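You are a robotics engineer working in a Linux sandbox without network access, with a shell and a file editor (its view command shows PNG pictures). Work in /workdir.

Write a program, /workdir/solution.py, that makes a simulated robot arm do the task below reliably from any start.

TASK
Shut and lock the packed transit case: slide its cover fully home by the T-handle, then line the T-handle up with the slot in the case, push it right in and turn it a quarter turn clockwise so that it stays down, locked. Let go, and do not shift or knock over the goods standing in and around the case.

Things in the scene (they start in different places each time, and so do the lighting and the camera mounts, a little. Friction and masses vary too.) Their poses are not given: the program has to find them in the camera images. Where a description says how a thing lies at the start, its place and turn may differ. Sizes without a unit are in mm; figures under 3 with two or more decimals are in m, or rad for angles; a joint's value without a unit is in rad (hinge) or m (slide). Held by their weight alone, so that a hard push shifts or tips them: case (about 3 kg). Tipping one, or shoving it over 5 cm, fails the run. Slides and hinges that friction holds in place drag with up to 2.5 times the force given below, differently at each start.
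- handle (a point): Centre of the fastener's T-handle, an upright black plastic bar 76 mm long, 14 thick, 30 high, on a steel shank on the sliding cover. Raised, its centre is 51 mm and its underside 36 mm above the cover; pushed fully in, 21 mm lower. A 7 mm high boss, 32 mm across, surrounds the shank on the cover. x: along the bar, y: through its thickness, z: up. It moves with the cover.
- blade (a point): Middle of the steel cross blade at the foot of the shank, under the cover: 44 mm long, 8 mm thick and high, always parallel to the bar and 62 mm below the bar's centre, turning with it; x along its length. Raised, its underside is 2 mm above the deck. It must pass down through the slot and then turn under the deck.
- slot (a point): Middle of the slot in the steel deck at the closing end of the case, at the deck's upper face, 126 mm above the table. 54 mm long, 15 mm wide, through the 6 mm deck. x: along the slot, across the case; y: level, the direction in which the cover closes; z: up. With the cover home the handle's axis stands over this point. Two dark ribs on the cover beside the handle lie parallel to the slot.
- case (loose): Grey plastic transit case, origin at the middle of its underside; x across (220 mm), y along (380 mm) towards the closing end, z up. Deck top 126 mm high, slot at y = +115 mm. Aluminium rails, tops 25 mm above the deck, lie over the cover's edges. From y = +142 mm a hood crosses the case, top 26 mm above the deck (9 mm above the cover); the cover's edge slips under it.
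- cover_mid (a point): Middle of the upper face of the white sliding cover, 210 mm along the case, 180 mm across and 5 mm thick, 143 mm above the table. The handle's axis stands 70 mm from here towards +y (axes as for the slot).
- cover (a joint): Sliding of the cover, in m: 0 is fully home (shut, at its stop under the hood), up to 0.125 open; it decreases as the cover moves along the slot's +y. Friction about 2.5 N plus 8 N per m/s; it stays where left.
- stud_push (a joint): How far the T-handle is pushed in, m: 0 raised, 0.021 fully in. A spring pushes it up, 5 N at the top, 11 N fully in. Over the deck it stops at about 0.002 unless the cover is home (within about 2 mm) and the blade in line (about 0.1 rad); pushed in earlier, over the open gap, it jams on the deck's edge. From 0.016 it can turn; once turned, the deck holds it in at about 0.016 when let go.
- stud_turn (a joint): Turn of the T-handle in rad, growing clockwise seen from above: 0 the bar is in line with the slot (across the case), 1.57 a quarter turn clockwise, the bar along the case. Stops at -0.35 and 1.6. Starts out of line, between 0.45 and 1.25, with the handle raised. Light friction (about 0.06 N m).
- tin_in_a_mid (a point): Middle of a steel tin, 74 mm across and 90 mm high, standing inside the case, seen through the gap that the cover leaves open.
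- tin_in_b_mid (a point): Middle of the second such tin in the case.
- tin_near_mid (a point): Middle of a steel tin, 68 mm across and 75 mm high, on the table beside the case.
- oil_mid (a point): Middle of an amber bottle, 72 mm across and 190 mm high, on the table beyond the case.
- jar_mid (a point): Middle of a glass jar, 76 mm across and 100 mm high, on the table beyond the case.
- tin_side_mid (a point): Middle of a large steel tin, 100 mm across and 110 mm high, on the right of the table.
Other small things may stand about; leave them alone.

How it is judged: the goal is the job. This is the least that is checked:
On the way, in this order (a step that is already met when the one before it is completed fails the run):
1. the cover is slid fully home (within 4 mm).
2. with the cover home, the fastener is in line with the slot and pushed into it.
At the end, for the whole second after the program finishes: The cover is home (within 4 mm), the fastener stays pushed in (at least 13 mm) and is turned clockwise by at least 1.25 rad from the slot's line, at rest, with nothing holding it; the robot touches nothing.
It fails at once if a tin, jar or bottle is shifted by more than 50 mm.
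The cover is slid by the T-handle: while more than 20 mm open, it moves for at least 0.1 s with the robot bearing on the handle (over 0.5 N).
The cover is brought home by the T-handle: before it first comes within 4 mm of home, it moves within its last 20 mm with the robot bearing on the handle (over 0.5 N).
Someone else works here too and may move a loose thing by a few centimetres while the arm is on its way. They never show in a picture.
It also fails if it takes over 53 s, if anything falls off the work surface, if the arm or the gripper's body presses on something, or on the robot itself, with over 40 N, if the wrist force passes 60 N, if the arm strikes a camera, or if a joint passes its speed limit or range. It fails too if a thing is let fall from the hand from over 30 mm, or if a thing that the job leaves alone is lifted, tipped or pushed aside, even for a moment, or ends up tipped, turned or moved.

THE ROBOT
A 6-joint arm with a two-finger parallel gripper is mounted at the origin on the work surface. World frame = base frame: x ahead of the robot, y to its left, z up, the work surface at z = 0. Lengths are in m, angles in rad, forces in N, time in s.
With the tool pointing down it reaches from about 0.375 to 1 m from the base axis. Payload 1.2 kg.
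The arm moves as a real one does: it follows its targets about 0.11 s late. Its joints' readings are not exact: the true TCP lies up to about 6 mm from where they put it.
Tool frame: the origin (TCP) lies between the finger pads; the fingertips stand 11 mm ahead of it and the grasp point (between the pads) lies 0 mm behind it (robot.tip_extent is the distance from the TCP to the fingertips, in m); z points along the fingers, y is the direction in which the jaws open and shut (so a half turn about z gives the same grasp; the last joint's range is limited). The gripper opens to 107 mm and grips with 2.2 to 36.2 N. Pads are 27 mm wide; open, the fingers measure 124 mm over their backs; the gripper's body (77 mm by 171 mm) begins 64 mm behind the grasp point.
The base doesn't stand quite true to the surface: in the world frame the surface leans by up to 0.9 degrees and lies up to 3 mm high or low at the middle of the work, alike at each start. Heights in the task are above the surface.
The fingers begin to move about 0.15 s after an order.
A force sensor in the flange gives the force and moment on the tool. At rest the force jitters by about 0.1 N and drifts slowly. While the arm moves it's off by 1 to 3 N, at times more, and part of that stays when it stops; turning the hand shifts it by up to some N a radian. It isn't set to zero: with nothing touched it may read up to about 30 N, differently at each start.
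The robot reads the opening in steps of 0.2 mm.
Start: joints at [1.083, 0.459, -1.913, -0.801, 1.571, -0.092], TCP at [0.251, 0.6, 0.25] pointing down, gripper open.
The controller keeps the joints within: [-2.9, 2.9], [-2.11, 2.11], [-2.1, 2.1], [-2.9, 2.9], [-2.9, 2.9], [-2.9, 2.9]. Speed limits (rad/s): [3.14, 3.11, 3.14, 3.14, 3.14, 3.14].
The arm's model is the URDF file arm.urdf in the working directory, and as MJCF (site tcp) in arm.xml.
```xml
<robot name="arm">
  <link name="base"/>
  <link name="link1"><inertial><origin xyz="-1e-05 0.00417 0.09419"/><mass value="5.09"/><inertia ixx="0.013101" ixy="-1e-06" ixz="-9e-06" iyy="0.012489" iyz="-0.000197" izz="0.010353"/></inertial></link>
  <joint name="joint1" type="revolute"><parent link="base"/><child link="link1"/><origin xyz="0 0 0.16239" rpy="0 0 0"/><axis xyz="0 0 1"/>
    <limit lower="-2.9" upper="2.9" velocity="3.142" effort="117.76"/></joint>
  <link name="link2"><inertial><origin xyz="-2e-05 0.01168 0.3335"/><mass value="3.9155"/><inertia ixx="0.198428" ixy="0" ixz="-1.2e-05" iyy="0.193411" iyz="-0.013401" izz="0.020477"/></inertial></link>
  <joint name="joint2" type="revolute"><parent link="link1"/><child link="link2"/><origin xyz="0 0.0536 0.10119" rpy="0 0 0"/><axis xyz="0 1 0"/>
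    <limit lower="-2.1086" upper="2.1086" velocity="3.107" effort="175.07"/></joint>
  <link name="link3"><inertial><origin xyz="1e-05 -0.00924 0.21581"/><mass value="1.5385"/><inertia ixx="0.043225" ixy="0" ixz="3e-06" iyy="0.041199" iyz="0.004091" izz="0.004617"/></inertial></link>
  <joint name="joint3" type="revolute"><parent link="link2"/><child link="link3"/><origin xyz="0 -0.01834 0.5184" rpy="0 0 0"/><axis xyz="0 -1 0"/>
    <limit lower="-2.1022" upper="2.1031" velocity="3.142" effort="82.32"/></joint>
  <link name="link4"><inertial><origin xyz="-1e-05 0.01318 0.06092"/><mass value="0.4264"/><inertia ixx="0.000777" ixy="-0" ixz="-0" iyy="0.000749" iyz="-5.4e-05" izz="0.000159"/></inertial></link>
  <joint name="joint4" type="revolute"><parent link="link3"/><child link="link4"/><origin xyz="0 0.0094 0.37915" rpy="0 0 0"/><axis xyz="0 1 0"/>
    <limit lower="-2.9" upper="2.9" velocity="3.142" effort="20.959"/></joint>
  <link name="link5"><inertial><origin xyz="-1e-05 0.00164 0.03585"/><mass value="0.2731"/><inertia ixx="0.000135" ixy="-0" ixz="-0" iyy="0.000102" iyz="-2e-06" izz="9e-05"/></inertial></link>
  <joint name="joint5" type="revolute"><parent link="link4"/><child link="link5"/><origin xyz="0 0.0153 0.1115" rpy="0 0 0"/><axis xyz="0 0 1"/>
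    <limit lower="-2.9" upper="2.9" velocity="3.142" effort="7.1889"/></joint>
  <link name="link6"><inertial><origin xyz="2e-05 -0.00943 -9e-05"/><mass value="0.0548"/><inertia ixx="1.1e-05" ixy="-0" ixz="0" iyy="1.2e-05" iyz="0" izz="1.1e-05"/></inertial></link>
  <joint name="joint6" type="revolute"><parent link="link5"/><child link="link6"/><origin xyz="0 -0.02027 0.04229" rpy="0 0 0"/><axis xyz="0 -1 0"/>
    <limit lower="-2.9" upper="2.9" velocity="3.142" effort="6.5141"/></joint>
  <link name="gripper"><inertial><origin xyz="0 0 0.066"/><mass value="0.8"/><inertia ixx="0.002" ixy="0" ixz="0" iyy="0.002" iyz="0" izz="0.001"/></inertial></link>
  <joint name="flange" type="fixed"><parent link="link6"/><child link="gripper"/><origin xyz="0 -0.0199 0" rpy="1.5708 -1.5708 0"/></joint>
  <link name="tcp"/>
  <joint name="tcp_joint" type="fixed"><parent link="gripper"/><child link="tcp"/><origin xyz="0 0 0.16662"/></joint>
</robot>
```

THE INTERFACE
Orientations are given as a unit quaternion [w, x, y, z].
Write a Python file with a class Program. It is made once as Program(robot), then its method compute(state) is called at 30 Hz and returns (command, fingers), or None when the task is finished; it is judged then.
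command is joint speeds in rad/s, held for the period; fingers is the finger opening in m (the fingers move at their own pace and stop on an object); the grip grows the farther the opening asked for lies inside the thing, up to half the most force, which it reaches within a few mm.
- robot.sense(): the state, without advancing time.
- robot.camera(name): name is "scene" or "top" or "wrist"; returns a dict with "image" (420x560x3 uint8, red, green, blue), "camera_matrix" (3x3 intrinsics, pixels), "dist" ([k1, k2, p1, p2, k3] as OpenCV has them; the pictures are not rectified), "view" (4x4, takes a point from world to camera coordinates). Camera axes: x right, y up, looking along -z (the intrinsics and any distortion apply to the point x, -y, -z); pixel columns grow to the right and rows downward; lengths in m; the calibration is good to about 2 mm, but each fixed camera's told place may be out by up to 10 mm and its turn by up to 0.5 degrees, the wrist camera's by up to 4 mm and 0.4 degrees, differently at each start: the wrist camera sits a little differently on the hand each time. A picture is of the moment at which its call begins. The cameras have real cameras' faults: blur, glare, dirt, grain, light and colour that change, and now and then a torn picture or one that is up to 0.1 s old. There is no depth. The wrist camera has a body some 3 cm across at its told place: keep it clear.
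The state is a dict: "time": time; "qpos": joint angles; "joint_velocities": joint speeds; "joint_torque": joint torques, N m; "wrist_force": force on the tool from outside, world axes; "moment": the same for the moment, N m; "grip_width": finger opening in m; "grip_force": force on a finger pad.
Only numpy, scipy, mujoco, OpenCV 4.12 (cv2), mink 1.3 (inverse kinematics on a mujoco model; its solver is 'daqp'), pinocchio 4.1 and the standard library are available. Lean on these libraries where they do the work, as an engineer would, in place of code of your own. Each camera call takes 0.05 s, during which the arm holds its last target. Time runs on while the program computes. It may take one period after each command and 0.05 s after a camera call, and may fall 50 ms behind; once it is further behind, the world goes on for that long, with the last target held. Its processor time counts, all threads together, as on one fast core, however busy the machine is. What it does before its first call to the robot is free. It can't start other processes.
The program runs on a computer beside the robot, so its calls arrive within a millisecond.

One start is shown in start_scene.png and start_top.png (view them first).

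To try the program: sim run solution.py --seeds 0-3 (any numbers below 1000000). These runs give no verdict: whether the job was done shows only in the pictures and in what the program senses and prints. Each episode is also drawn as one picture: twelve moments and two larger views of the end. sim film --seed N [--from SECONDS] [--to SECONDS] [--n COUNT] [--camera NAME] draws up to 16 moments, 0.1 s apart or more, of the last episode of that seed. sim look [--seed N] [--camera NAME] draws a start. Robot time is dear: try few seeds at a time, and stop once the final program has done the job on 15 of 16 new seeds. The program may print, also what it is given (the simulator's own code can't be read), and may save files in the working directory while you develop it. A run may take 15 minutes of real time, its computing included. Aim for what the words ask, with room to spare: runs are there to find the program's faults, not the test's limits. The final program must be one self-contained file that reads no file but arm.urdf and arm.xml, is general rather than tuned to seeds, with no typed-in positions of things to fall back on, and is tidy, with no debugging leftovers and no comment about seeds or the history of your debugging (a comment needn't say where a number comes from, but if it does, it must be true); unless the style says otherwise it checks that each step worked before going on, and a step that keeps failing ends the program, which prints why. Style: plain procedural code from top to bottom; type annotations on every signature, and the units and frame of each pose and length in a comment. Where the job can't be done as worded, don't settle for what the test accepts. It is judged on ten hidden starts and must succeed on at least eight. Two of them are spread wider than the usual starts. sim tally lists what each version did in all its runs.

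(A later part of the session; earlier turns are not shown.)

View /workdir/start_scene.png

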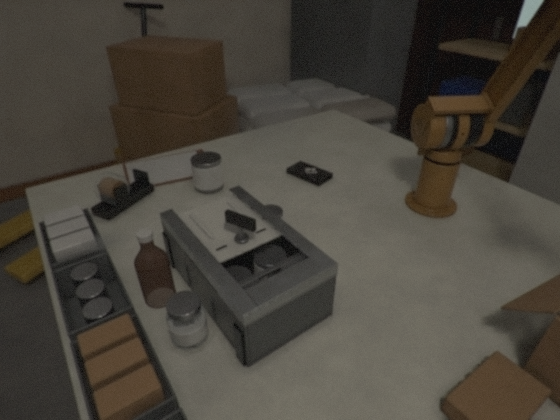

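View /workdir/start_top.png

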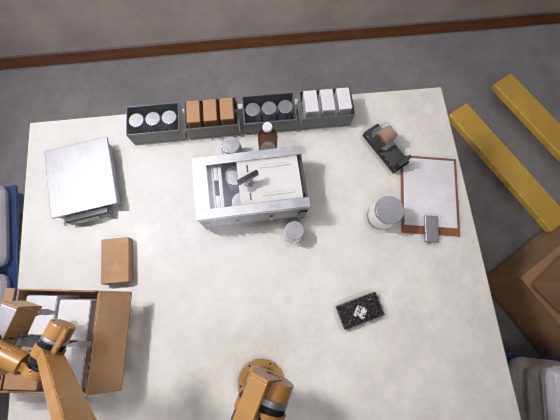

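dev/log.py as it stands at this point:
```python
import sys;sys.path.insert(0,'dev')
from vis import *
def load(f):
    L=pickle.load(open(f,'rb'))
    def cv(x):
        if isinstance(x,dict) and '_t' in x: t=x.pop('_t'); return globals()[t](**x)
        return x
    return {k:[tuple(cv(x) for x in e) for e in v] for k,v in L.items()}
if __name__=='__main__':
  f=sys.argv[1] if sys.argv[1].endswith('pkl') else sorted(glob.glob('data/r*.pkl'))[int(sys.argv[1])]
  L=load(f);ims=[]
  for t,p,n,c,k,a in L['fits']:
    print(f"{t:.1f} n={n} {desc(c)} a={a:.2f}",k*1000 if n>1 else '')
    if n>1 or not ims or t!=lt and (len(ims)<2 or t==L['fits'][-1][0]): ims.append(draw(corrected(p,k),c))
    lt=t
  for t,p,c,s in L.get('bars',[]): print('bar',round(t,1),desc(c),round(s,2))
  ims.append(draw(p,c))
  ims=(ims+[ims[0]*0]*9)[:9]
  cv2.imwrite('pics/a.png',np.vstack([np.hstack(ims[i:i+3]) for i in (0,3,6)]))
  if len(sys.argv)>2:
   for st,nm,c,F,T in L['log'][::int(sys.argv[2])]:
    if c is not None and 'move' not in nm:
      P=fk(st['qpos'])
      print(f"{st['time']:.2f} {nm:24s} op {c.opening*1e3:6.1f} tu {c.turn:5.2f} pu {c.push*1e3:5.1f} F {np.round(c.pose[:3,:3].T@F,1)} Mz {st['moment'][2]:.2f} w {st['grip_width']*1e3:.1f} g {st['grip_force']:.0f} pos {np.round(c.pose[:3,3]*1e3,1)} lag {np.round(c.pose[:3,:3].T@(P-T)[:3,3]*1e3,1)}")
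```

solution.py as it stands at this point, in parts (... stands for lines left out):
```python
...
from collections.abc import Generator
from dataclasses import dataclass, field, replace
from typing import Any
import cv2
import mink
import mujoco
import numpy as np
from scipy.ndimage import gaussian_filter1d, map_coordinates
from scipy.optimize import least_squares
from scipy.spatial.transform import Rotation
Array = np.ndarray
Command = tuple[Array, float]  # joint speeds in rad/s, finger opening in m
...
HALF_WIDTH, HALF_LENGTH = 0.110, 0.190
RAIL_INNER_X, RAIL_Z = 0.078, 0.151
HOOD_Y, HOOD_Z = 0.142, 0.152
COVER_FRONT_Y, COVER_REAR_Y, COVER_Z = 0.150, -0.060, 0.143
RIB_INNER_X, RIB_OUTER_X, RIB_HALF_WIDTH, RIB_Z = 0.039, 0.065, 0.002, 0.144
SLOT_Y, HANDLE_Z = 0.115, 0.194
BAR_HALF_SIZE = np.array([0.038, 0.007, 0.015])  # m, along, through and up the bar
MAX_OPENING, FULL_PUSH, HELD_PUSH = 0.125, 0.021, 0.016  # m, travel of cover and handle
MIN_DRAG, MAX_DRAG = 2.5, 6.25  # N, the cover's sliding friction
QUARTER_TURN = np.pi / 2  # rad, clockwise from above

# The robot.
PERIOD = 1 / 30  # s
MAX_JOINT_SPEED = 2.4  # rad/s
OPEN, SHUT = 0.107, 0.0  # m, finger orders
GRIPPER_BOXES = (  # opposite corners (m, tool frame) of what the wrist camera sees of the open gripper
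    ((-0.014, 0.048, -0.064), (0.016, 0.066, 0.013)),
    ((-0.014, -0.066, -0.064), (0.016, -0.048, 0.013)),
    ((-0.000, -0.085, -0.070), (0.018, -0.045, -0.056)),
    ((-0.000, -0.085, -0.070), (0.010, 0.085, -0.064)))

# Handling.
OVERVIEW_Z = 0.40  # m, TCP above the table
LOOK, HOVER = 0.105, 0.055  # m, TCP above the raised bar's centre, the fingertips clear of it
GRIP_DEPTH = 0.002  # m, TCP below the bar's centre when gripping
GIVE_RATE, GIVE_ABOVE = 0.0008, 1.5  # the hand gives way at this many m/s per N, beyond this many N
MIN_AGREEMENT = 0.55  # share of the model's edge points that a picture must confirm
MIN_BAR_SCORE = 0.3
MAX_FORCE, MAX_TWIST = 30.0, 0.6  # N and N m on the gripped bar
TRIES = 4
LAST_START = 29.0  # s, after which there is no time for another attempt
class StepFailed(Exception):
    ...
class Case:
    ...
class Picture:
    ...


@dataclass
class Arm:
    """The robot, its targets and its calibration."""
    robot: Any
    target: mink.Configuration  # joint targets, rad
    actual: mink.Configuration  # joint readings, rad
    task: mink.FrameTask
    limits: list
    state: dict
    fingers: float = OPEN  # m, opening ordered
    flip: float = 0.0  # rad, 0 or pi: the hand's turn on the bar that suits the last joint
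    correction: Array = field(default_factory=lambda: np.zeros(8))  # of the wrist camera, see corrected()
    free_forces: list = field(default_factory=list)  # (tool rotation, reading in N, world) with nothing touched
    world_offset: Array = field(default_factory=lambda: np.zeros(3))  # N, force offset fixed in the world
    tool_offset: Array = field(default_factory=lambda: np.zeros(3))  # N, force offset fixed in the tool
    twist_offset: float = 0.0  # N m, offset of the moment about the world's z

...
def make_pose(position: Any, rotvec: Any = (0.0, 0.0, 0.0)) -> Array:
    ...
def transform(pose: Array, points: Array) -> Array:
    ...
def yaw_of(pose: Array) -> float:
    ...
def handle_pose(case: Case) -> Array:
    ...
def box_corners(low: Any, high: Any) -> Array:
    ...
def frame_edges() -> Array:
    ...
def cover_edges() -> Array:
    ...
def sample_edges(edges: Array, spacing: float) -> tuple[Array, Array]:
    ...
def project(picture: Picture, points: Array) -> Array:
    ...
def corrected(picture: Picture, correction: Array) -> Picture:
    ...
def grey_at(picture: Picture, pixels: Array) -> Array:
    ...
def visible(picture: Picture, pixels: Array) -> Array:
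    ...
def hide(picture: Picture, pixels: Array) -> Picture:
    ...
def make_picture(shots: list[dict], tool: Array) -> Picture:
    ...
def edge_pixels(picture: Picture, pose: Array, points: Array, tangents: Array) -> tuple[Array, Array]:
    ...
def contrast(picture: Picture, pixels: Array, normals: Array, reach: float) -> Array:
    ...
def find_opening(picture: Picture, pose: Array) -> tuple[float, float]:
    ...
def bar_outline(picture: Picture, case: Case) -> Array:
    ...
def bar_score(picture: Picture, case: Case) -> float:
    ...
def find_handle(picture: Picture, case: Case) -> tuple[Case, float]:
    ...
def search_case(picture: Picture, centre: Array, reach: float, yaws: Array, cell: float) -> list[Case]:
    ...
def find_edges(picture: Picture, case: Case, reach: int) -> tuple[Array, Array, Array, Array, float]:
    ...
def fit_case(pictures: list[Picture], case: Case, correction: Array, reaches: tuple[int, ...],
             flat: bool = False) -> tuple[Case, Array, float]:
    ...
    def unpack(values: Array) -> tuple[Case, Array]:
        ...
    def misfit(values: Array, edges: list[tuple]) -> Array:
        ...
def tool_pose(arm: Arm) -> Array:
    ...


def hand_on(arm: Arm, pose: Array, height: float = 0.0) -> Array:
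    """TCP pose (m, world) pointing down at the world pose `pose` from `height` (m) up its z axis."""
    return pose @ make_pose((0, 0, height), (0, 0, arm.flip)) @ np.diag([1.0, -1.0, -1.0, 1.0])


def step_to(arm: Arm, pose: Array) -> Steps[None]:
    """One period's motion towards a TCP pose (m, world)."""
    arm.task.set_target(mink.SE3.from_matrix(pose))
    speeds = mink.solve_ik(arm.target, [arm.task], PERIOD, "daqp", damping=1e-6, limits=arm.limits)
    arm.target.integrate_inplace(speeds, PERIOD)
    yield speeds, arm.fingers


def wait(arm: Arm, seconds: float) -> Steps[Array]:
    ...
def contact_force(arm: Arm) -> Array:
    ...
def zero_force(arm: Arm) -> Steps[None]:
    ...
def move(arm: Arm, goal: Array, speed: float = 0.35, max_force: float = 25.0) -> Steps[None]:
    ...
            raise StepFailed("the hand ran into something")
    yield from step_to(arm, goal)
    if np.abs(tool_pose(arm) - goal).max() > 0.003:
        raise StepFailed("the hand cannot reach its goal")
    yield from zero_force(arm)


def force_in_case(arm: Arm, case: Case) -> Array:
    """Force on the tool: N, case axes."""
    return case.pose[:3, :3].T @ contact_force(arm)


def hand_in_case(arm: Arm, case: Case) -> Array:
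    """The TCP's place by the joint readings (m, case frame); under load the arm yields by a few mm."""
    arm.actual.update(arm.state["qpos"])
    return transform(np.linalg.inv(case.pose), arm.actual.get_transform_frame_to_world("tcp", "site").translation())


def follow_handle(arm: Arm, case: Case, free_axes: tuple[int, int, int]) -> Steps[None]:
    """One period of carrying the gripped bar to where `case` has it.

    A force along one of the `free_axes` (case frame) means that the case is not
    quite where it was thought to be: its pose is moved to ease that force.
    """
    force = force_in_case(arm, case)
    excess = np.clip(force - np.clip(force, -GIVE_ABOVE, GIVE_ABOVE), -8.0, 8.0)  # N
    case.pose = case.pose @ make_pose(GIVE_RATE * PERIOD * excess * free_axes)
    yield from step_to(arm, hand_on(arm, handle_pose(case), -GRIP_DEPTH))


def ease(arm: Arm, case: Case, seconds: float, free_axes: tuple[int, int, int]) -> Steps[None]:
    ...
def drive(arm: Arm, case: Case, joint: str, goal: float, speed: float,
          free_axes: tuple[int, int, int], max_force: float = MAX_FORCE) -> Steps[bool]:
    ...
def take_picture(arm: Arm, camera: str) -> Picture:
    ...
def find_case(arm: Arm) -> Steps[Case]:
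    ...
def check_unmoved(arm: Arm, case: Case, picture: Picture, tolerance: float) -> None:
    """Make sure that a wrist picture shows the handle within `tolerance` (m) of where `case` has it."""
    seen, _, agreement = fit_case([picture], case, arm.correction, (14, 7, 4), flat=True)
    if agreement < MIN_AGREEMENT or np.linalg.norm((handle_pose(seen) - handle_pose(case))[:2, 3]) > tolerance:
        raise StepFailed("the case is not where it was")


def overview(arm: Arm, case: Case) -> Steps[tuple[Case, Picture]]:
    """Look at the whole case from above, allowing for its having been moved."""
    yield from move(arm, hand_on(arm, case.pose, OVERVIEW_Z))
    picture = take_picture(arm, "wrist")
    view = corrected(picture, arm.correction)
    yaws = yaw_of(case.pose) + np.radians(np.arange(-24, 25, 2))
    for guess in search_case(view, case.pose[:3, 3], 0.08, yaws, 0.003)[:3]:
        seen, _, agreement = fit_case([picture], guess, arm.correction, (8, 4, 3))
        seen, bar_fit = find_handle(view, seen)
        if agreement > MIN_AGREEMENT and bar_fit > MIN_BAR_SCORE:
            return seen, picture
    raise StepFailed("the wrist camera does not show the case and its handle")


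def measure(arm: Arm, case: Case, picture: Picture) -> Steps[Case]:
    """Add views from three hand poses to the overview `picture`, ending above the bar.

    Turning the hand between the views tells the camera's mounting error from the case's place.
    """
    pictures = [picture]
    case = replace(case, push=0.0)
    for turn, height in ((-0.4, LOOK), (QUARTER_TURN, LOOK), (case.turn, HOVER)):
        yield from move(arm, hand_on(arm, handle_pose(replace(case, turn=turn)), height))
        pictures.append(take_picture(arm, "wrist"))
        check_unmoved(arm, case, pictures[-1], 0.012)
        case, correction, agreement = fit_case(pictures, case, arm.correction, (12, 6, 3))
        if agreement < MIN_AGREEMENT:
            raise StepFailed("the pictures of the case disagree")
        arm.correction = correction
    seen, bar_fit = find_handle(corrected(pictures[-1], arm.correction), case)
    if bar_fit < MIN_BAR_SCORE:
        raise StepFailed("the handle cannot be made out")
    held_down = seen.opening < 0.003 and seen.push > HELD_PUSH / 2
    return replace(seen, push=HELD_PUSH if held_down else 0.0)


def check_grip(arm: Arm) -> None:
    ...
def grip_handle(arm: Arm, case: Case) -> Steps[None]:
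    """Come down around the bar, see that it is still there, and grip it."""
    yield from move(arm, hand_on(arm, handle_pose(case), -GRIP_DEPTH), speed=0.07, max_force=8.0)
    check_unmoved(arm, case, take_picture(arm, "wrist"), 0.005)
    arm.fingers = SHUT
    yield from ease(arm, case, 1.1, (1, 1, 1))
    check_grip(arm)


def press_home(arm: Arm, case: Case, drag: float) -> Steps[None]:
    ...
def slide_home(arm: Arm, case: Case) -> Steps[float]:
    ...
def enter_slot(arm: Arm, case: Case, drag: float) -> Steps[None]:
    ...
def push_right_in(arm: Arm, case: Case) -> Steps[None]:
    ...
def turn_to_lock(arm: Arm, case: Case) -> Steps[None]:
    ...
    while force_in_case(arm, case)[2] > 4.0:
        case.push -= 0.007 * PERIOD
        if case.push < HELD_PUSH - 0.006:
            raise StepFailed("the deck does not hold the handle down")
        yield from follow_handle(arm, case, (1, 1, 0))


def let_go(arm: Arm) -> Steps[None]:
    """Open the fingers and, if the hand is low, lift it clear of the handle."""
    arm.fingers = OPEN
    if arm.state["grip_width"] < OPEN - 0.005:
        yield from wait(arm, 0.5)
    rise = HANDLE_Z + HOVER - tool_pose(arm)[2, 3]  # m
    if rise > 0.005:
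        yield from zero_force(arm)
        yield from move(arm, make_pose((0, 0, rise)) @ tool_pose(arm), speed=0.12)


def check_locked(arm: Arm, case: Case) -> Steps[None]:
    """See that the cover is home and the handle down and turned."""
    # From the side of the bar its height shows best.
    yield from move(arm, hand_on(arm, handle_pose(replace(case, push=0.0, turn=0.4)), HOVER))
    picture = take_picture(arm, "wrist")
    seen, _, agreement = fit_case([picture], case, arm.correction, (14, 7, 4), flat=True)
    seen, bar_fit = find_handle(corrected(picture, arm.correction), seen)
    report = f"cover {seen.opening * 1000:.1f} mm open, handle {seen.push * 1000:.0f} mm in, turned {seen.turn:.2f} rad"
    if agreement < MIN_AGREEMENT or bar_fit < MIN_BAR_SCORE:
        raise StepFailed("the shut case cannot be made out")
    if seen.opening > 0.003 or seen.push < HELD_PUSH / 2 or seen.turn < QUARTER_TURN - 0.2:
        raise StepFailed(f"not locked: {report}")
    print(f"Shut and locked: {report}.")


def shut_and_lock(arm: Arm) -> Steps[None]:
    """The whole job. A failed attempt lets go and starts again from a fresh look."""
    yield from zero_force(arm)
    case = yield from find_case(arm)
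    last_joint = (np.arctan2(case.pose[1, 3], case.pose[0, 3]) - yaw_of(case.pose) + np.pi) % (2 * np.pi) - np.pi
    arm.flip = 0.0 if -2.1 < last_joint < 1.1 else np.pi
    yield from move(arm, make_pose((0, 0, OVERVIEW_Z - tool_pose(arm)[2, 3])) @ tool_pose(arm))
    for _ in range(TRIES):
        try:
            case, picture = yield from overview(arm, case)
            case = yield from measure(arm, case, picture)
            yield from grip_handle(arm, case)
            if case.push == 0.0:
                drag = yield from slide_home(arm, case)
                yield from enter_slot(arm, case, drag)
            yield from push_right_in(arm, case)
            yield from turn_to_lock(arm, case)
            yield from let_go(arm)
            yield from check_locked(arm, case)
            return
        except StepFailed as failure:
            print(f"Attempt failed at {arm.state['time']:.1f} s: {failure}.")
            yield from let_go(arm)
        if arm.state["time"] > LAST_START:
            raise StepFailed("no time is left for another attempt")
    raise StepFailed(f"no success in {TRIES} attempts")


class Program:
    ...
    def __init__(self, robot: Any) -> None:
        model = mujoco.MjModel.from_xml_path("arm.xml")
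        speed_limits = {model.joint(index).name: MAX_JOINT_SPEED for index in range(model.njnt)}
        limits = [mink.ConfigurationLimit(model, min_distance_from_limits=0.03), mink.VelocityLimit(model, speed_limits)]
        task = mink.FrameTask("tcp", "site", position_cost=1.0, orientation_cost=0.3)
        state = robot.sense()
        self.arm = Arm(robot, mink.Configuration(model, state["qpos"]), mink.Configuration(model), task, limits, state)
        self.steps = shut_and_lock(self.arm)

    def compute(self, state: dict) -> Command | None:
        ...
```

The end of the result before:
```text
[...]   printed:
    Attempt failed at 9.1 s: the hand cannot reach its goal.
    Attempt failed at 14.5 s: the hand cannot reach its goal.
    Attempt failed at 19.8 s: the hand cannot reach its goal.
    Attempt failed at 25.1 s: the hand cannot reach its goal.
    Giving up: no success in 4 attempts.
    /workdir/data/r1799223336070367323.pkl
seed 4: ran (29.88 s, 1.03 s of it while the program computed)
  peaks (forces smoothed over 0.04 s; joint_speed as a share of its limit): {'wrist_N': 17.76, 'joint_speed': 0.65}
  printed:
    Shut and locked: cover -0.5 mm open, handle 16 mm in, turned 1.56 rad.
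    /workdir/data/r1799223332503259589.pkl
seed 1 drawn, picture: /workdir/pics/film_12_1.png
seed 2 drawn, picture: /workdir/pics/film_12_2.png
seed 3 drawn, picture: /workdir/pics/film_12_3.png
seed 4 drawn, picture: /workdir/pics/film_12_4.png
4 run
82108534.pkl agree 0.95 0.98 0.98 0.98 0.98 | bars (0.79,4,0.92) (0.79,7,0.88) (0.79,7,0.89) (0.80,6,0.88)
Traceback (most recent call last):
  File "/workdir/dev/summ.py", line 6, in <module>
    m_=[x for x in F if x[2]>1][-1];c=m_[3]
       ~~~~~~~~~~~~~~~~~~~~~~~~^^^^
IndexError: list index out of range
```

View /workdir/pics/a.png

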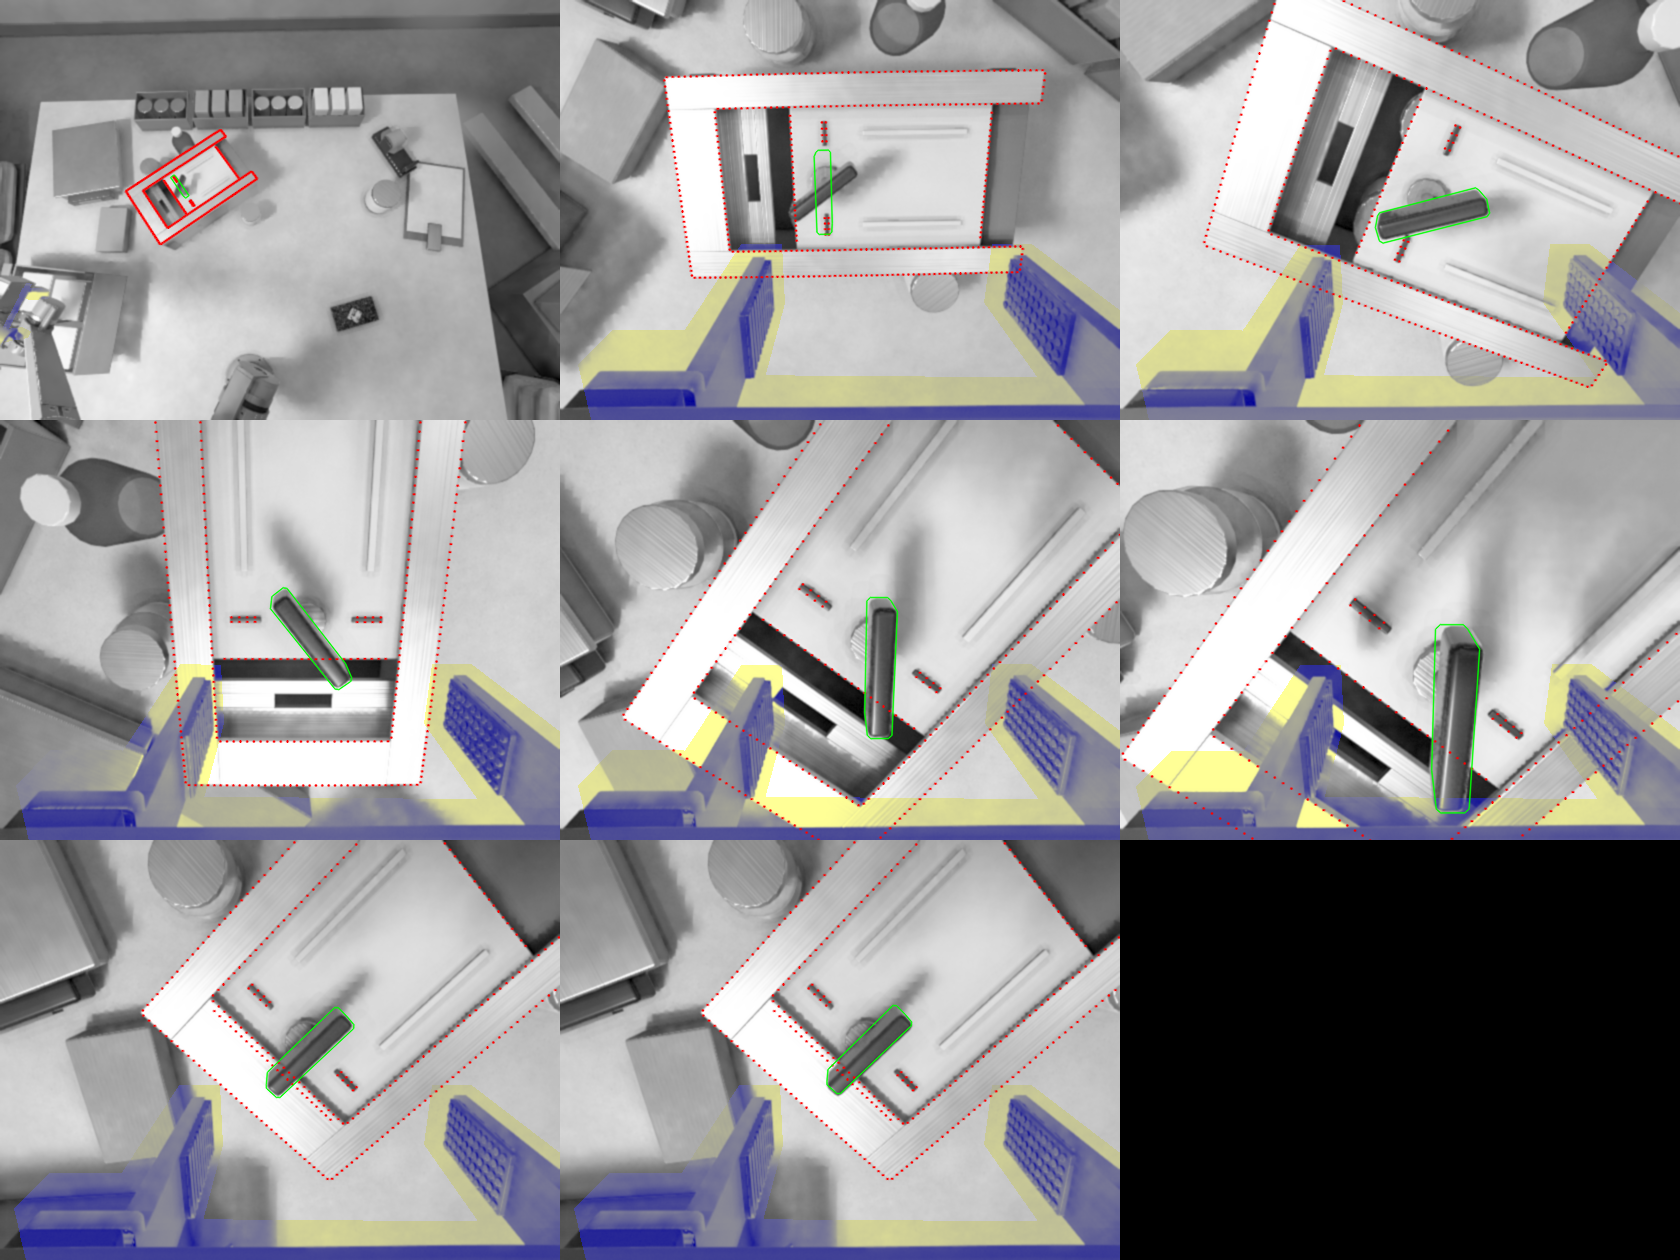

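```bash
cd /workdir; cat > dev/reach.py <<'E'
import sys;sys.path.insert(0,'dev')
from log import *
for f in sorted(glob.glob('data/r*.pkl'))[-4:]:
    L=load(f);Q=np.array([e[0]['qpos'] for e in L['log']]);print(desc(L['fits'][1][3]),Q.min(0),Q.max(0))
for z in (.17,.2,.25,.3,.35,.4):
    for q3 in (-2.07,-2.09):
        best=min(np.linspace(-.5,1.5,2001),key=lambda q2:abs(fk([0,q2,q3,np.pi/2-q2+q3,np.pi/2,0])[2,3]-z))
        print(z,q3,fk([0,best,q3,np.pi/2-best+q3,np.pi/2,0])[:3,2:].T.ravel(),np.pi/2-best+q3)
E
python dev/reach.py
```

```text
[ 0.5623 -0.0324  0.0005] yaw 0.3990 n [-0.0004  0.0093] op 0.0829 turn 0.00 push 0.0000 [-0.1553 -0.0056 -2.0715 -0.8     1.5605 -0.8941] [ 1.0826  0.4585 -1.7019 -0.4177  1.5708 -0.0924]
[ 0.634  -0.0927  0.0007] yaw -0.0915 n [-0.0029  0.0138] op 0.0990 turn 0.00 push 0.0000 [-0.2267  0.0384 -2.0044 -1.0272  1.5492 -0.5122] [ 1.0826  0.5871 -1.6971 -0.4113  1.5708  1.6163]
[ 0.6114 -0.0963 -0.0029] yaw -0.3633 n [0.0028 0.0134] op 0.0995 turn 0.00 push 0.0000 [-0.2552  0.0014 -2.0534 -1.015   1.5483 -0.2538] [ 1.0826  0.5999 -1.7019 -0.4177  1.5708  1.8692]
[ 0.586  -0.1585  0.004 ] yaw 0.2635 n [-0.0008  0.0019] op 0.0691 turn 0.00 push 0.0000 [-0.3689 -0.0433 -2.0728 -0.8652  1.5659 -0.961 ] [ 1.0826  0.4585 -1.7019 -0.4177  1.5715  1.016 ]
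0.17 -2.07 [ 0.      0.     -1.      0.6137  0.06    0.17  ] -1.0492036732051033
0.17 -2.09 [ 0.      0.     -1.      0.6062  0.06    0.1699] -1.0612036732051033
0.2 -2.07 [ 0.      0.     -1.      0.6052  0.06    0.2001] -0.9832036732051033
0.2 -2.09 [ 0.      0.     -1.      0.5976  0.06    0.1999] -0.9942036732051034
0.25 -2.07 [ 0.      0.     -1.      0.5862  0.06    0.2501] -0.8702036732051033
0.25 -2.09 [ 0.      0.     -1.      0.5782  0.06    0.2499] -0.8792036732051032
0.3 -2.07 [ 0.      0.     -1.      0.5602  0.06    0.3   ] -0.7512036732051033
0.3 -2.09 [ 0.      0.     -1.      0.5516  0.06    0.3001] -0.7572036732051033
0.35 -2.07 [ 0.      0.     -1.      0.5258  0.06    0.3499] -0.6232036732051034
0.35 -2.09 [ 0.      0.     -1.      0.5164  0.06    0.35  ] -0.6262036732051033
0.4 -2.07 [ 0.      0.     -1.      0.4802  0.06    0.3999] -0.48020367320510315
0.4 -2.09 [ 0.      0.     -1.      0.4695  0.06    0.4   ] -0.47920367320510326
```

```bash
cd /workdir; cat > dev/reach.py <<'E'
import sys;sys.path.insert(0,'dev')
from log import *
for z in (.168,.192,.25,.3,.4):
    o=[]
    for r in (.4,.45,.5,.55,.6,.63,.66,.69):
        def f(x):
            T=fk([x[2],x[0],x[1],1.5*np.pi-x[0]+x[1],-np.pi/2,0]);return T[:3,3]-[r,0,z]
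        x=least_squares(f,[.8,-1.3,0]).x;o.append(f"{r}:{1.5*np.pi-x[0]+x[1]:.2f}")
    print(z,o)
print(fk([0,.8,-1.3,1.5*np.pi-2.1,-np.pi/2,0]))
E
python dev/reach.py
cat > dev/probe2.py <<'E'
import numpy as np, cv2
class Program:
    def __init__(s,r): s.r=r;s.g=s.run();s.ims=[]
    def compute(s,st): s.st=st; return next(s.g,None)
    def mv(s,q,T):
        n=int(T*30);u=(1-np.cos(np.linspace(0,np.pi,n+1)))/2;d=np.array(q)-s.q
        for du in np.diff(u): yield d*du*30,.107
        s.q=np.array(q,float)
        for i in range(15): yield np.zeros(6),.107
        print(np.round(s.q,2),np.round(s.st['qpos']-s.q,4),np.round(s.st['joint_torque'],2),np.round(s.st['wrist_force'],1))
        s.ims.append(np.hstack([s.r.camera(n)['image'][...,::-1] for n in('scene','top')]))
    def run(s):
        s.q=s.st['qpos'].copy()
        yield from s.mv([1.08,.2,-1.75,-.38,1.57,0],1)
        F=lambda q4,q6=0:[0,.72,-1.25,q4,-1.57,q6]
        yield from s.mv(F(2.3),3)
        for q4 in (2.5,2.6,2.7,2.78,2.86): yield from s.mv(F(q4),.8)
        yield from s.mv(F(2.86,1.57),1.5)
        yield from s.mv(F(2.86,2.3),1)
        cv2.imwrite('/workdir/pics/a.png',cv2.resize(np.vstack([s.ims[1],s.ims[6],s.ims[7]]),None,fx=1.3,fy=1.3))
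E
sim run dev/probe2.py --seeds 3
```

View /workdir/pics/a.png

```text
0.168 ['0.4:2.23', '0.45:2.32', '0.5:2.41', '0.55:2.51', '0.6:2.62', '0.63:2.69', '0.66:2.78', '0.69:2.88']
0.192 ['0.4:2.28', '0.45:2.37', '0.5:2.45', '0.55:2.55', '0.6:2.66', '0.63:2.73', '0.66:2.82', '0.69:2.92']
0.25 ['0.4:2.42', '0.45:2.49', '0.5:2.57', '0.55:2.66', '0.6:2.77', '0.63:2.84', '0.66:2.93', '0.69:3.04']
0.3 ['0.4:2.53', '0.45:2.60', '0.5:2.67', '0.55:2.76', '0.6:2.87', '0.63:2.94', '0.66:3.04', '0.69:3.16']
0.4 ['0.4:2.77', '0.45:2.83', '0.5:2.90', '0.55:2.98', '0.6:3.09', '0.63:3.18', '0.66:3.31', '0.69:3.53']
[[-1.      0.     -0.      0.5454]
 [ 0.      1.     -0.      0.06  ]
 [-0.     -0.     -1.      0.2266]
 [ 0.      0.      0.      1.    ]]
seed 3: ran (17.2 s)
  peaks (forces smoothed over 0.04 s; joint_speed as a share of its limit): {'wrist_N': 0.85, 'joint_speed': 0.52}
  printed:
    [ 1.08  0.2  -1.75 -0.38  1.57  0.  ] [-0.      0.0005 -0.0002 -0.0005  0.     -0.    ] [ -1.18 -14.44  10.97  -1.7   -0.09   0.08] [ 8.5 -0.5  0.3]
    [ 0.    0.72 -1.25  2.3  -1.57  0.  ] [-0.0003  0.0003  0.     -0.0006 -0.0001  0.    ] [  1.44 -26.46   7.71   1.63  -0.09   0.07] [ 6.4 -0.7 -0.2]
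    [ 0.    0.72 -1.25  2.5  -1.57  0.  ] [ 0.      0.      0.0001 -0.0006 -0.0001  0.    ] [ 1.24e+00 -2.78e+01  7.24e+00  1.91e+00  1.00e-02  4.00e-02] [ 6.4 -0.4 -0.1]
    [ 0.    0.72 -1.25  2.6  -1.57  0.  ] [ 0.     -0.      0.0001 -0.0006 -0.      0.    ] [ 1.150e+00 -2.777e+01  6.840e+00  2.040e+00  9.000e-02  1.000e-02] [ 6.2 -0.9 -0.2]
    [ 0.    0.72 -1.25  2.7  -1.57  0.  ] [ 0.     -0.      0.0001 -0.0006  0.      0.    ] [  1.06 -27.71   6.41   2.13   0.06  -0.03] [ 6.3 -0.6  0.1]
    [ 0.    0.72 -1.25  2.78 -1.57  0.  ] [ 0.     -0.      0.0001 -0.0006  0.      0.    ] [  0.96 -27.65   6.     2.2    0.03  -0.05] [ 6.2 -1.1  0.1]
    [ 0.    0.72 -1.25  2.86 -1.57  0.  ] [ 0.     -0.      0.0001 -0.0006  0.      0.    ] [ 8.600e-01 -2.759e+01  5.580e+00  2.250e+00 -1.000e-02 -9.000e-02] [ 6.  -1.   0.3]
    [ 0.    0.72 -1.25  2.86 -1.57  1.57] [ 0.     -0.      0.     -0.0006  0.     -0.    ] [ 8.100e-01 -2.755e+01  5.610e+00  2.260e+00 -1.000e-02  1.000e-01] [ 8.1  0.2 -0.1]
    [ 0.    0.72 -1.25  2.86 -1.57  2.3 ] [ 0.     -0.      0.     -0.0006  0.      0.    ] [  0.76 -27.53   5.66   2.26  -0.03   0.09] [ 9.2 -0.9 -0.3]
seed 3 drawn, picture: /workdir/pics/film_13_3.png
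1 run
```

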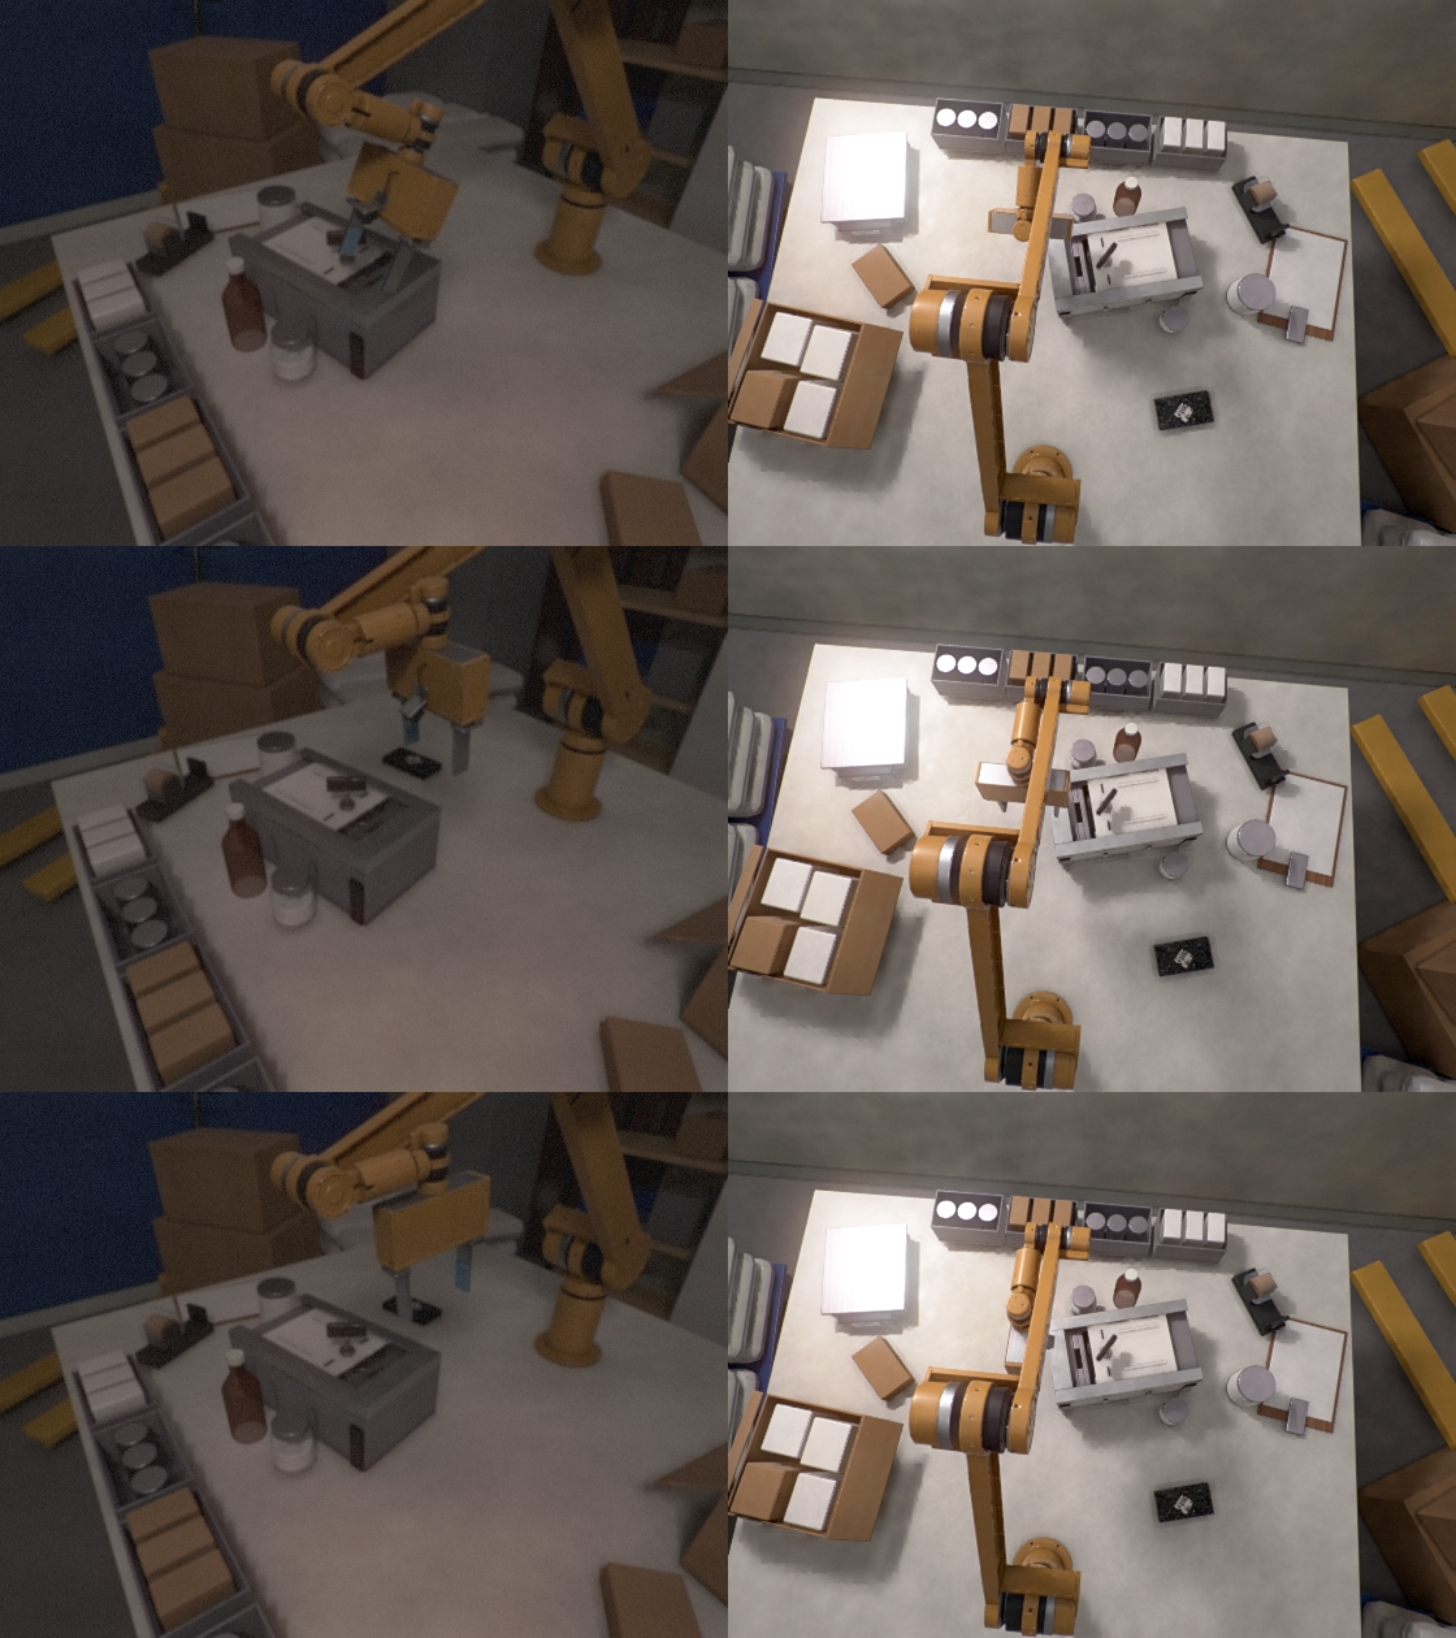

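```bash
cd /workdir; python - <<'E'
s=open('solution.py').read()
def rep(a,b):
    global s
    assert s.count(a)==1,a
    s=s.replace(a,b)
def between(a,b,new):
    global s
    i=s.index(a);j=s.index(b,i);s=s[:i]+new+s[j:]
rep('''    flip: float''','''    folded: bool = False  # the wrist folded back under the forearm, which reaches nearer to the base
    flip: float''')
rep('''MAX_JOINT_SPEED = 2.4  # rad/s
''','''MAX_JOINT_SPEED = 2.2  # rad/s
MIN_MARGIN = 0.02  # rad, to the ends of the joints' ranges
''')
rep('''OVERVIEW_Z = 0.40  # m, TCP above the table
LOOK, HOVER = 0.105, 0.055  # m, TCP above the raised bar's centre, the fingertips clear of it''','''OVERVIEW, LOOK, HOVER = 0.205, 0.105, 0.055  # m, TCP above the raised bar's centre, the fingertips clear of it''')
between('def step_to','def wait','''def solve_joints(arm: Arm, pose: Array) -> Array:
    """Joint angles (rad) for a TCP pose (m, world) on the arm's chosen wrist branch, ignoring their ranges."""
    bearing = np.arctan2(pose[1, 3], pose[0, 3])
    last = (bearing - yaw_of(pose) + np.pi * arm.folded + np.pi) % (2 * np.pi) - np.pi
    middle = (0.8, -1.3, 2.6, -np.pi / 2) if arm.folded else (0.5, -1.9, -0.8, np.pi / 2)
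    arm.scratch.update(np.array([bearing, *middle, last]))
    arm.task.set_target(mink.SE3.from_matrix(pose))
    for _ in range(20):
        change = mink.solve_ik(arm.scratch, [arm.task], 1.0, "daqp", damping=1e-3, limits=[])
        arm.scratch.integrate_inplace(change, 1.0)
        if np.abs(arm.task.compute_error(arm.scratch)).max() < 1e-5:
            break
    return arm.scratch.q


def margin(arm: Arm, pose: Array) -> float:
    """How far (rad) the joints stay from their ranges' ends at a TCP pose (m, world); negative out of reach."""
    joints = solve_joints(arm, pose)
    if np.abs(arm.task.compute_error(arm.scratch)).max() > 1e-3:
        return -np.inf
    return float((arm.scratch.model.jnt_range[:, 1] - np.abs(joints)).min())


def view_pose(arm: Arm, pose: Array, height: float) -> Array:
    """As hand_on(), but leaning about the world pose `pose` (m) as much as the reach demands."""
    point = pose[:3, 3]
    axis = np.cross((0, 0, 1), point) / np.hypot(*point[:2]) * (-1 if arm.folded else 1)
    views = [make_pose(point, lean * axis) @ make_pose(-point) @ hand_on(arm, pose, height)
             for lean in np.arange(0, 0.55, 0.1)]
    return next((view for view in views if margin(arm, view) > 3 * MIN_MARGIN), views[0])


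def step_to(arm: Arm, pose: Array) -> Steps[None]:
    """One period's motion towards a TCP pose (m, world)."""
    arm.task.set_target(mink.SE3.from_matrix(pose))
    speeds = mink.solve_ik(arm.target, [arm.task], PERIOD, "daqp", damping=1e-6, limits=arm.limits)
    arm.target.integrate_inplace(speeds, PERIOD)
    yield speeds, arm.fingers


''')
between('def move(','def force_in_case','''def move(arm: Arm, goal: Array, speed: float = 0.4, max_force: float = 25.0) -> Steps[None]:
    """Move the free hand in joint space to a TCP pose (m, world) at a mean `speed` (m/s), then zero the force."""
    if margin(arm, goal) < 0.0:
        raise StepFailed("the hand cannot reach its goal")
    change = solve_joints(arm, goal) - arm.target.q
    distance = np.linalg.norm((goal - tool_pose(arm))[:3, 3])
    seconds = max(distance / speed, np.pi / 2 * np.abs(change).max() / MAX_JOINT_SPEED, 0.5)
    for share in -np.diff(np.cos(np.linspace(0, np.pi, round(seconds / PERIOD) + 1))) / 2:
        arm.target.integrate_inplace(share * change, 1.0)
        yield share * change / PERIOD, arm.fingers
        if np.linalg.norm(contact_force(arm)) > max_force:
            raise StepFailed("the hand ran into something")
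    yield from zero_force(arm)


''')
rep("    actual: mink.Configuration  # joint readings, rad","    scratch: mink.Configuration  # for working out other postures")
s=s.replace("arm.actual","arm.scratch")
rep('''def follow_handle''','''def grip_pose(arm: Arm, case: Case) -> Array:
    """TCP pose (m, world) for gripping the bar where `case` has it."""
    return hand_on(arm, handle_pose(case), -GRIP_DEPTH)


def follow_handle''')
rep("step_to(arm, hand_on(arm, handle_pose(case), -GRIP_DEPTH))","step_to(arm, grip_pose(arm, case))")
rep("move(arm, hand_on(arm, handle_pose(case), -GRIP_DEPTH), speed","move(arm, grip_pose(arm, case), speed")
between('def overview','def measure','''def job_margin(arm: Arm, case: Case) -> float:
    """The least joint margin (rad) from gripping the bar to locking it."""
    locked = replace(case, opening=-0.004, turn=QUARTER_TURN, push=FULL_PUSH + 0.004)
    return min(margin(arm, grip_pose(arm, stage)) for stage in (case, locked))


def choose_wrist(arm: Arm, case: Case) -> bool:
    """Choose the wrist branch and the hand's flip that suit the case best. Returns whether they changed."""
    bearing = np.arctan2(case.pose[1, 3], case.pose[0, 3])
    # The camera is to stay on the far side from the wrist's link throughout the handle's turn.
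    flip = 0.0 if np.cos(bearing - yaw_of(case.pose) + 0.35) > 0 else np.pi
    options = [replace(arm, folded=False, flip=flip), replace(arm, folded=True, flip=np.pi - flip)]
    best = max(options, key=lambda option: job_margin(option, case))
    if job_margin(best, case) < MIN_MARGIN:
        best = max(options, key=lambda option: margin(option, grip_pose(option, case)))
    changed = (best.folded, best.flip) != (arm.folded, arm.flip)
    arm.folded, arm.flip = best.folded, best.flip
    return changed


def overview(arm: Arm, case: Case) -> Steps[tuple[Case, Picture]]:
    """Look at the whole case from above, allowing for its having been moved."""
    yield from move(arm, view_pose(arm, case.pose @ make_pose((0, 0, HANDLE_Z)), OVERVIEW))
    picture = take_picture(arm, "wrist")
    view = corrected(picture, arm.correction)
    yaws = yaw_of(case.pose) + np.radians(np.arange(-24, 25, 2))
    for guess in search_case(view, case.pose[:3, 3], 0.08, yaws, 0.003)[:3]:
        seen, _, agreement = fit_case([picture], guess, arm.correction, (8, 4, 3))
        seen, bar_fit = find_handle(view, seen)
        if agreement > MIN_AGREEMENT and bar_fit > MIN_BAR_SCORE:
            return replace(seen, push=0.0), picture
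    raise StepFailed("the wrist camera does not show the case and its handle")


''')
rep('''    case = replace(case, push=0.0)
''','')
rep("move(arm, hand_on(arm, handle_pose(replace(case, turn=turn)), height))","move(arm, view_pose(arm, handle_pose(replace(case, turn=turn)), height))")
between('def let_go','def check_locked','''def let_go(arm: Arm) -> Steps[None]:
    """Open the fingers and, if the hand is low, lift it clear of the handle."""
    arm.fingers = OPEN
    if arm.state["grip_width"] < OPEN - 0.005:
        yield from wait(arm, 0.3)
    if tool_pose(arm)[2, 3] < HANDLE_Z + HOVER / 2:
        yield from zero_force(arm)
        here = make_pose((*tool_pose(arm)[:2, 3], HANDLE_Z), (0, 0, yaw_of(tool_pose(arm)) - arm.flip))
        yield from move(arm, view_pose(arm, here, HOVER), speed=0.12)


''')
rep("move(arm, hand_on(arm, handle_pose(replace(case, push=0.0, turn=0.4)), HOVER))","move(arm, view_pose(arm, handle_pose(replace(case, push=0.0, turn=0.4)), HOVER))")
between('    last_joint =','            if case.push == 0.0','''    yield from move(arm, make_pose((0, 0, HANDLE_Z + OVERVIEW - tool_pose(arm)[2, 3])) @ tool_pose(arm))
    choose_wrist(arm, case)
    for _ in range(TRIES):
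        try:
            case, picture = yield from overview(arm, case)
            if job_margin(arm, case) < 2 * MIN_MARGIN and choose_wrist(arm, case):
                case, picture = yield from overview(arm, case)
            case = yield from measure(arm, case, picture)
            yield from grip_handle(arm, case)
            if job_margin(arm, case) < MIN_MARGIN / 2 and case.opening > 0.03:
                # The slide leaves this wrist branch's reach: go half way and take a new grip.
                yield from drive(arm, case, "opening", case.opening / 2, 0.05, (1, 0, 1), 15.0)
                yield from let_go(arm)
                continue
''')
rep("min_distance_from_limits=0.03","min_distance_from_limits=0.005")
open('solution.py','w').write(s)
E
cat > dev/cover.py <<'E'
import sys;sys.path.insert(0,'dev')
from log import *
class R:
    def sense(s): return dict(qpos=np.array([1.083, 0.459, -1.913, -0.801, 1.571, -0.092]),wrist_force=np.zeros(3),moment=np.zeros(3),grip_width=.107)
rng=np.random.default_rng(0);st=[];t=time.process_time()
def low(arm):
    T=tool_pose(arm);return min(transform(T,box_corners((-.014,-.062,-.06),(.014,.062,.011)))[:,2].min(),transform(T,box_corners((-.039,-.086,-.15),(.039,.086,-.064)))[:,2].min())
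for i in range(300):
    arm=Program(R()).arm
    c=Case(make_pose((rng.uniform(.42,.8),rng.uniform(-.3,.3),0),(0,0,rng.uniform(-1,1))),rng.uniform(.05,.125),rng.uniform(.45,1.25))
    try:
        def go(p):
            z=[];cam=[]
            for _ in move(arm,p): z.append(low(arm));cam.append(np.linalg.norm(tool_pose(arm)[:3,3]-[.966,.576,.676]))
            return min(z),len(z)/30,min(cam)
        go(make_pose((0,0,.15))@tool_pose(arm));choose_wrist(arm,c);jm=job_margin(arm,c)
        a=go(view_pose(arm,c.pose@make_pose((0,0,HANDLE_Z)),OVERVIEW));q=arm.target.q
        zs=[go(view_pose(arm,handle_pose(replace(c,turn=tu)),h))[0] for tu,h in((-.4,LOOK),(1.57,LOOK),(c.turn,HOVER))]
        tilt=np.arccos(-tool_pose(arm)[2,2]);go(grip_pose(arm,c));f=arm.folded
        jm2=9
        if jm<.01:
            c.opening/=2;m=margin(arm,grip_pose(arm,c));go(view_pose(arm,c.pose@make_pose((0,0,HANDLE_Z)),OVERVIEW));choose_wrist(arm,c);jm2=job_margin(arm,c)
            print('split',desc(c),f,round(m,3),arm.folded,round(jm2,3),go(view_pose(arm,c.pose@make_pose((0,0,HANDLE_Z)),OVERVIEW)))
        st.append((f,jm,*a,*zs,tilt))
    except StepFailed as e: print(e,desc(c),arm.folded,np.hypot(*handle_pose(c)[:2,3]))
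st=np.array(st);print(st.min(0),st.mean(0),st.max(0),sep='\n')
t=time.process_time();choose_wrist(arm,c);print(time.process_time()-t)
E
python dev/cover.py
```

```text
split [ 0.6371 -0.2962  0.    ] yaw 0.5453 n [0. 0.] op 0.0617 turn 0.92 push 0.0000 False 0.163 True 0.083 (np.float64(0.3346111197666596), 2.6666666666666665, np.float64(0.972603014125164))
split [ 0.6844 -0.1827  0.    ] yaw 0.9437 n [0. 0.] op 0.0502 turn 0.87 push 0.0000 False 0.134 True 0.115 (np.float64(0.33426107118895415), 2.6666666666666665, np.float64(0.8557928627875735))
split [ 0.6639 -0.1964  0.    ] yaw 0.6473 n [0. 0.] op 0.0505 turn 1.20 push 0.0000 False 0.116 True 0.134 (np.float64(0.3342770731064035), 2.6666666666666665, np.float64(0.8747677781431764))
[ 0.     -0.0164  0.3246  1.4667  0.4307  0.2735  0.2735  0.2329  0.    ]
[0.5167 0.2895 0.3606 2.4862 0.561  0.2869 0.2867 0.2378 0.0057]
[1.     0.6978 0.388  2.9667 0.6593 0.288  0.288  0.238  0.1   ]
0.002294908999999734
```

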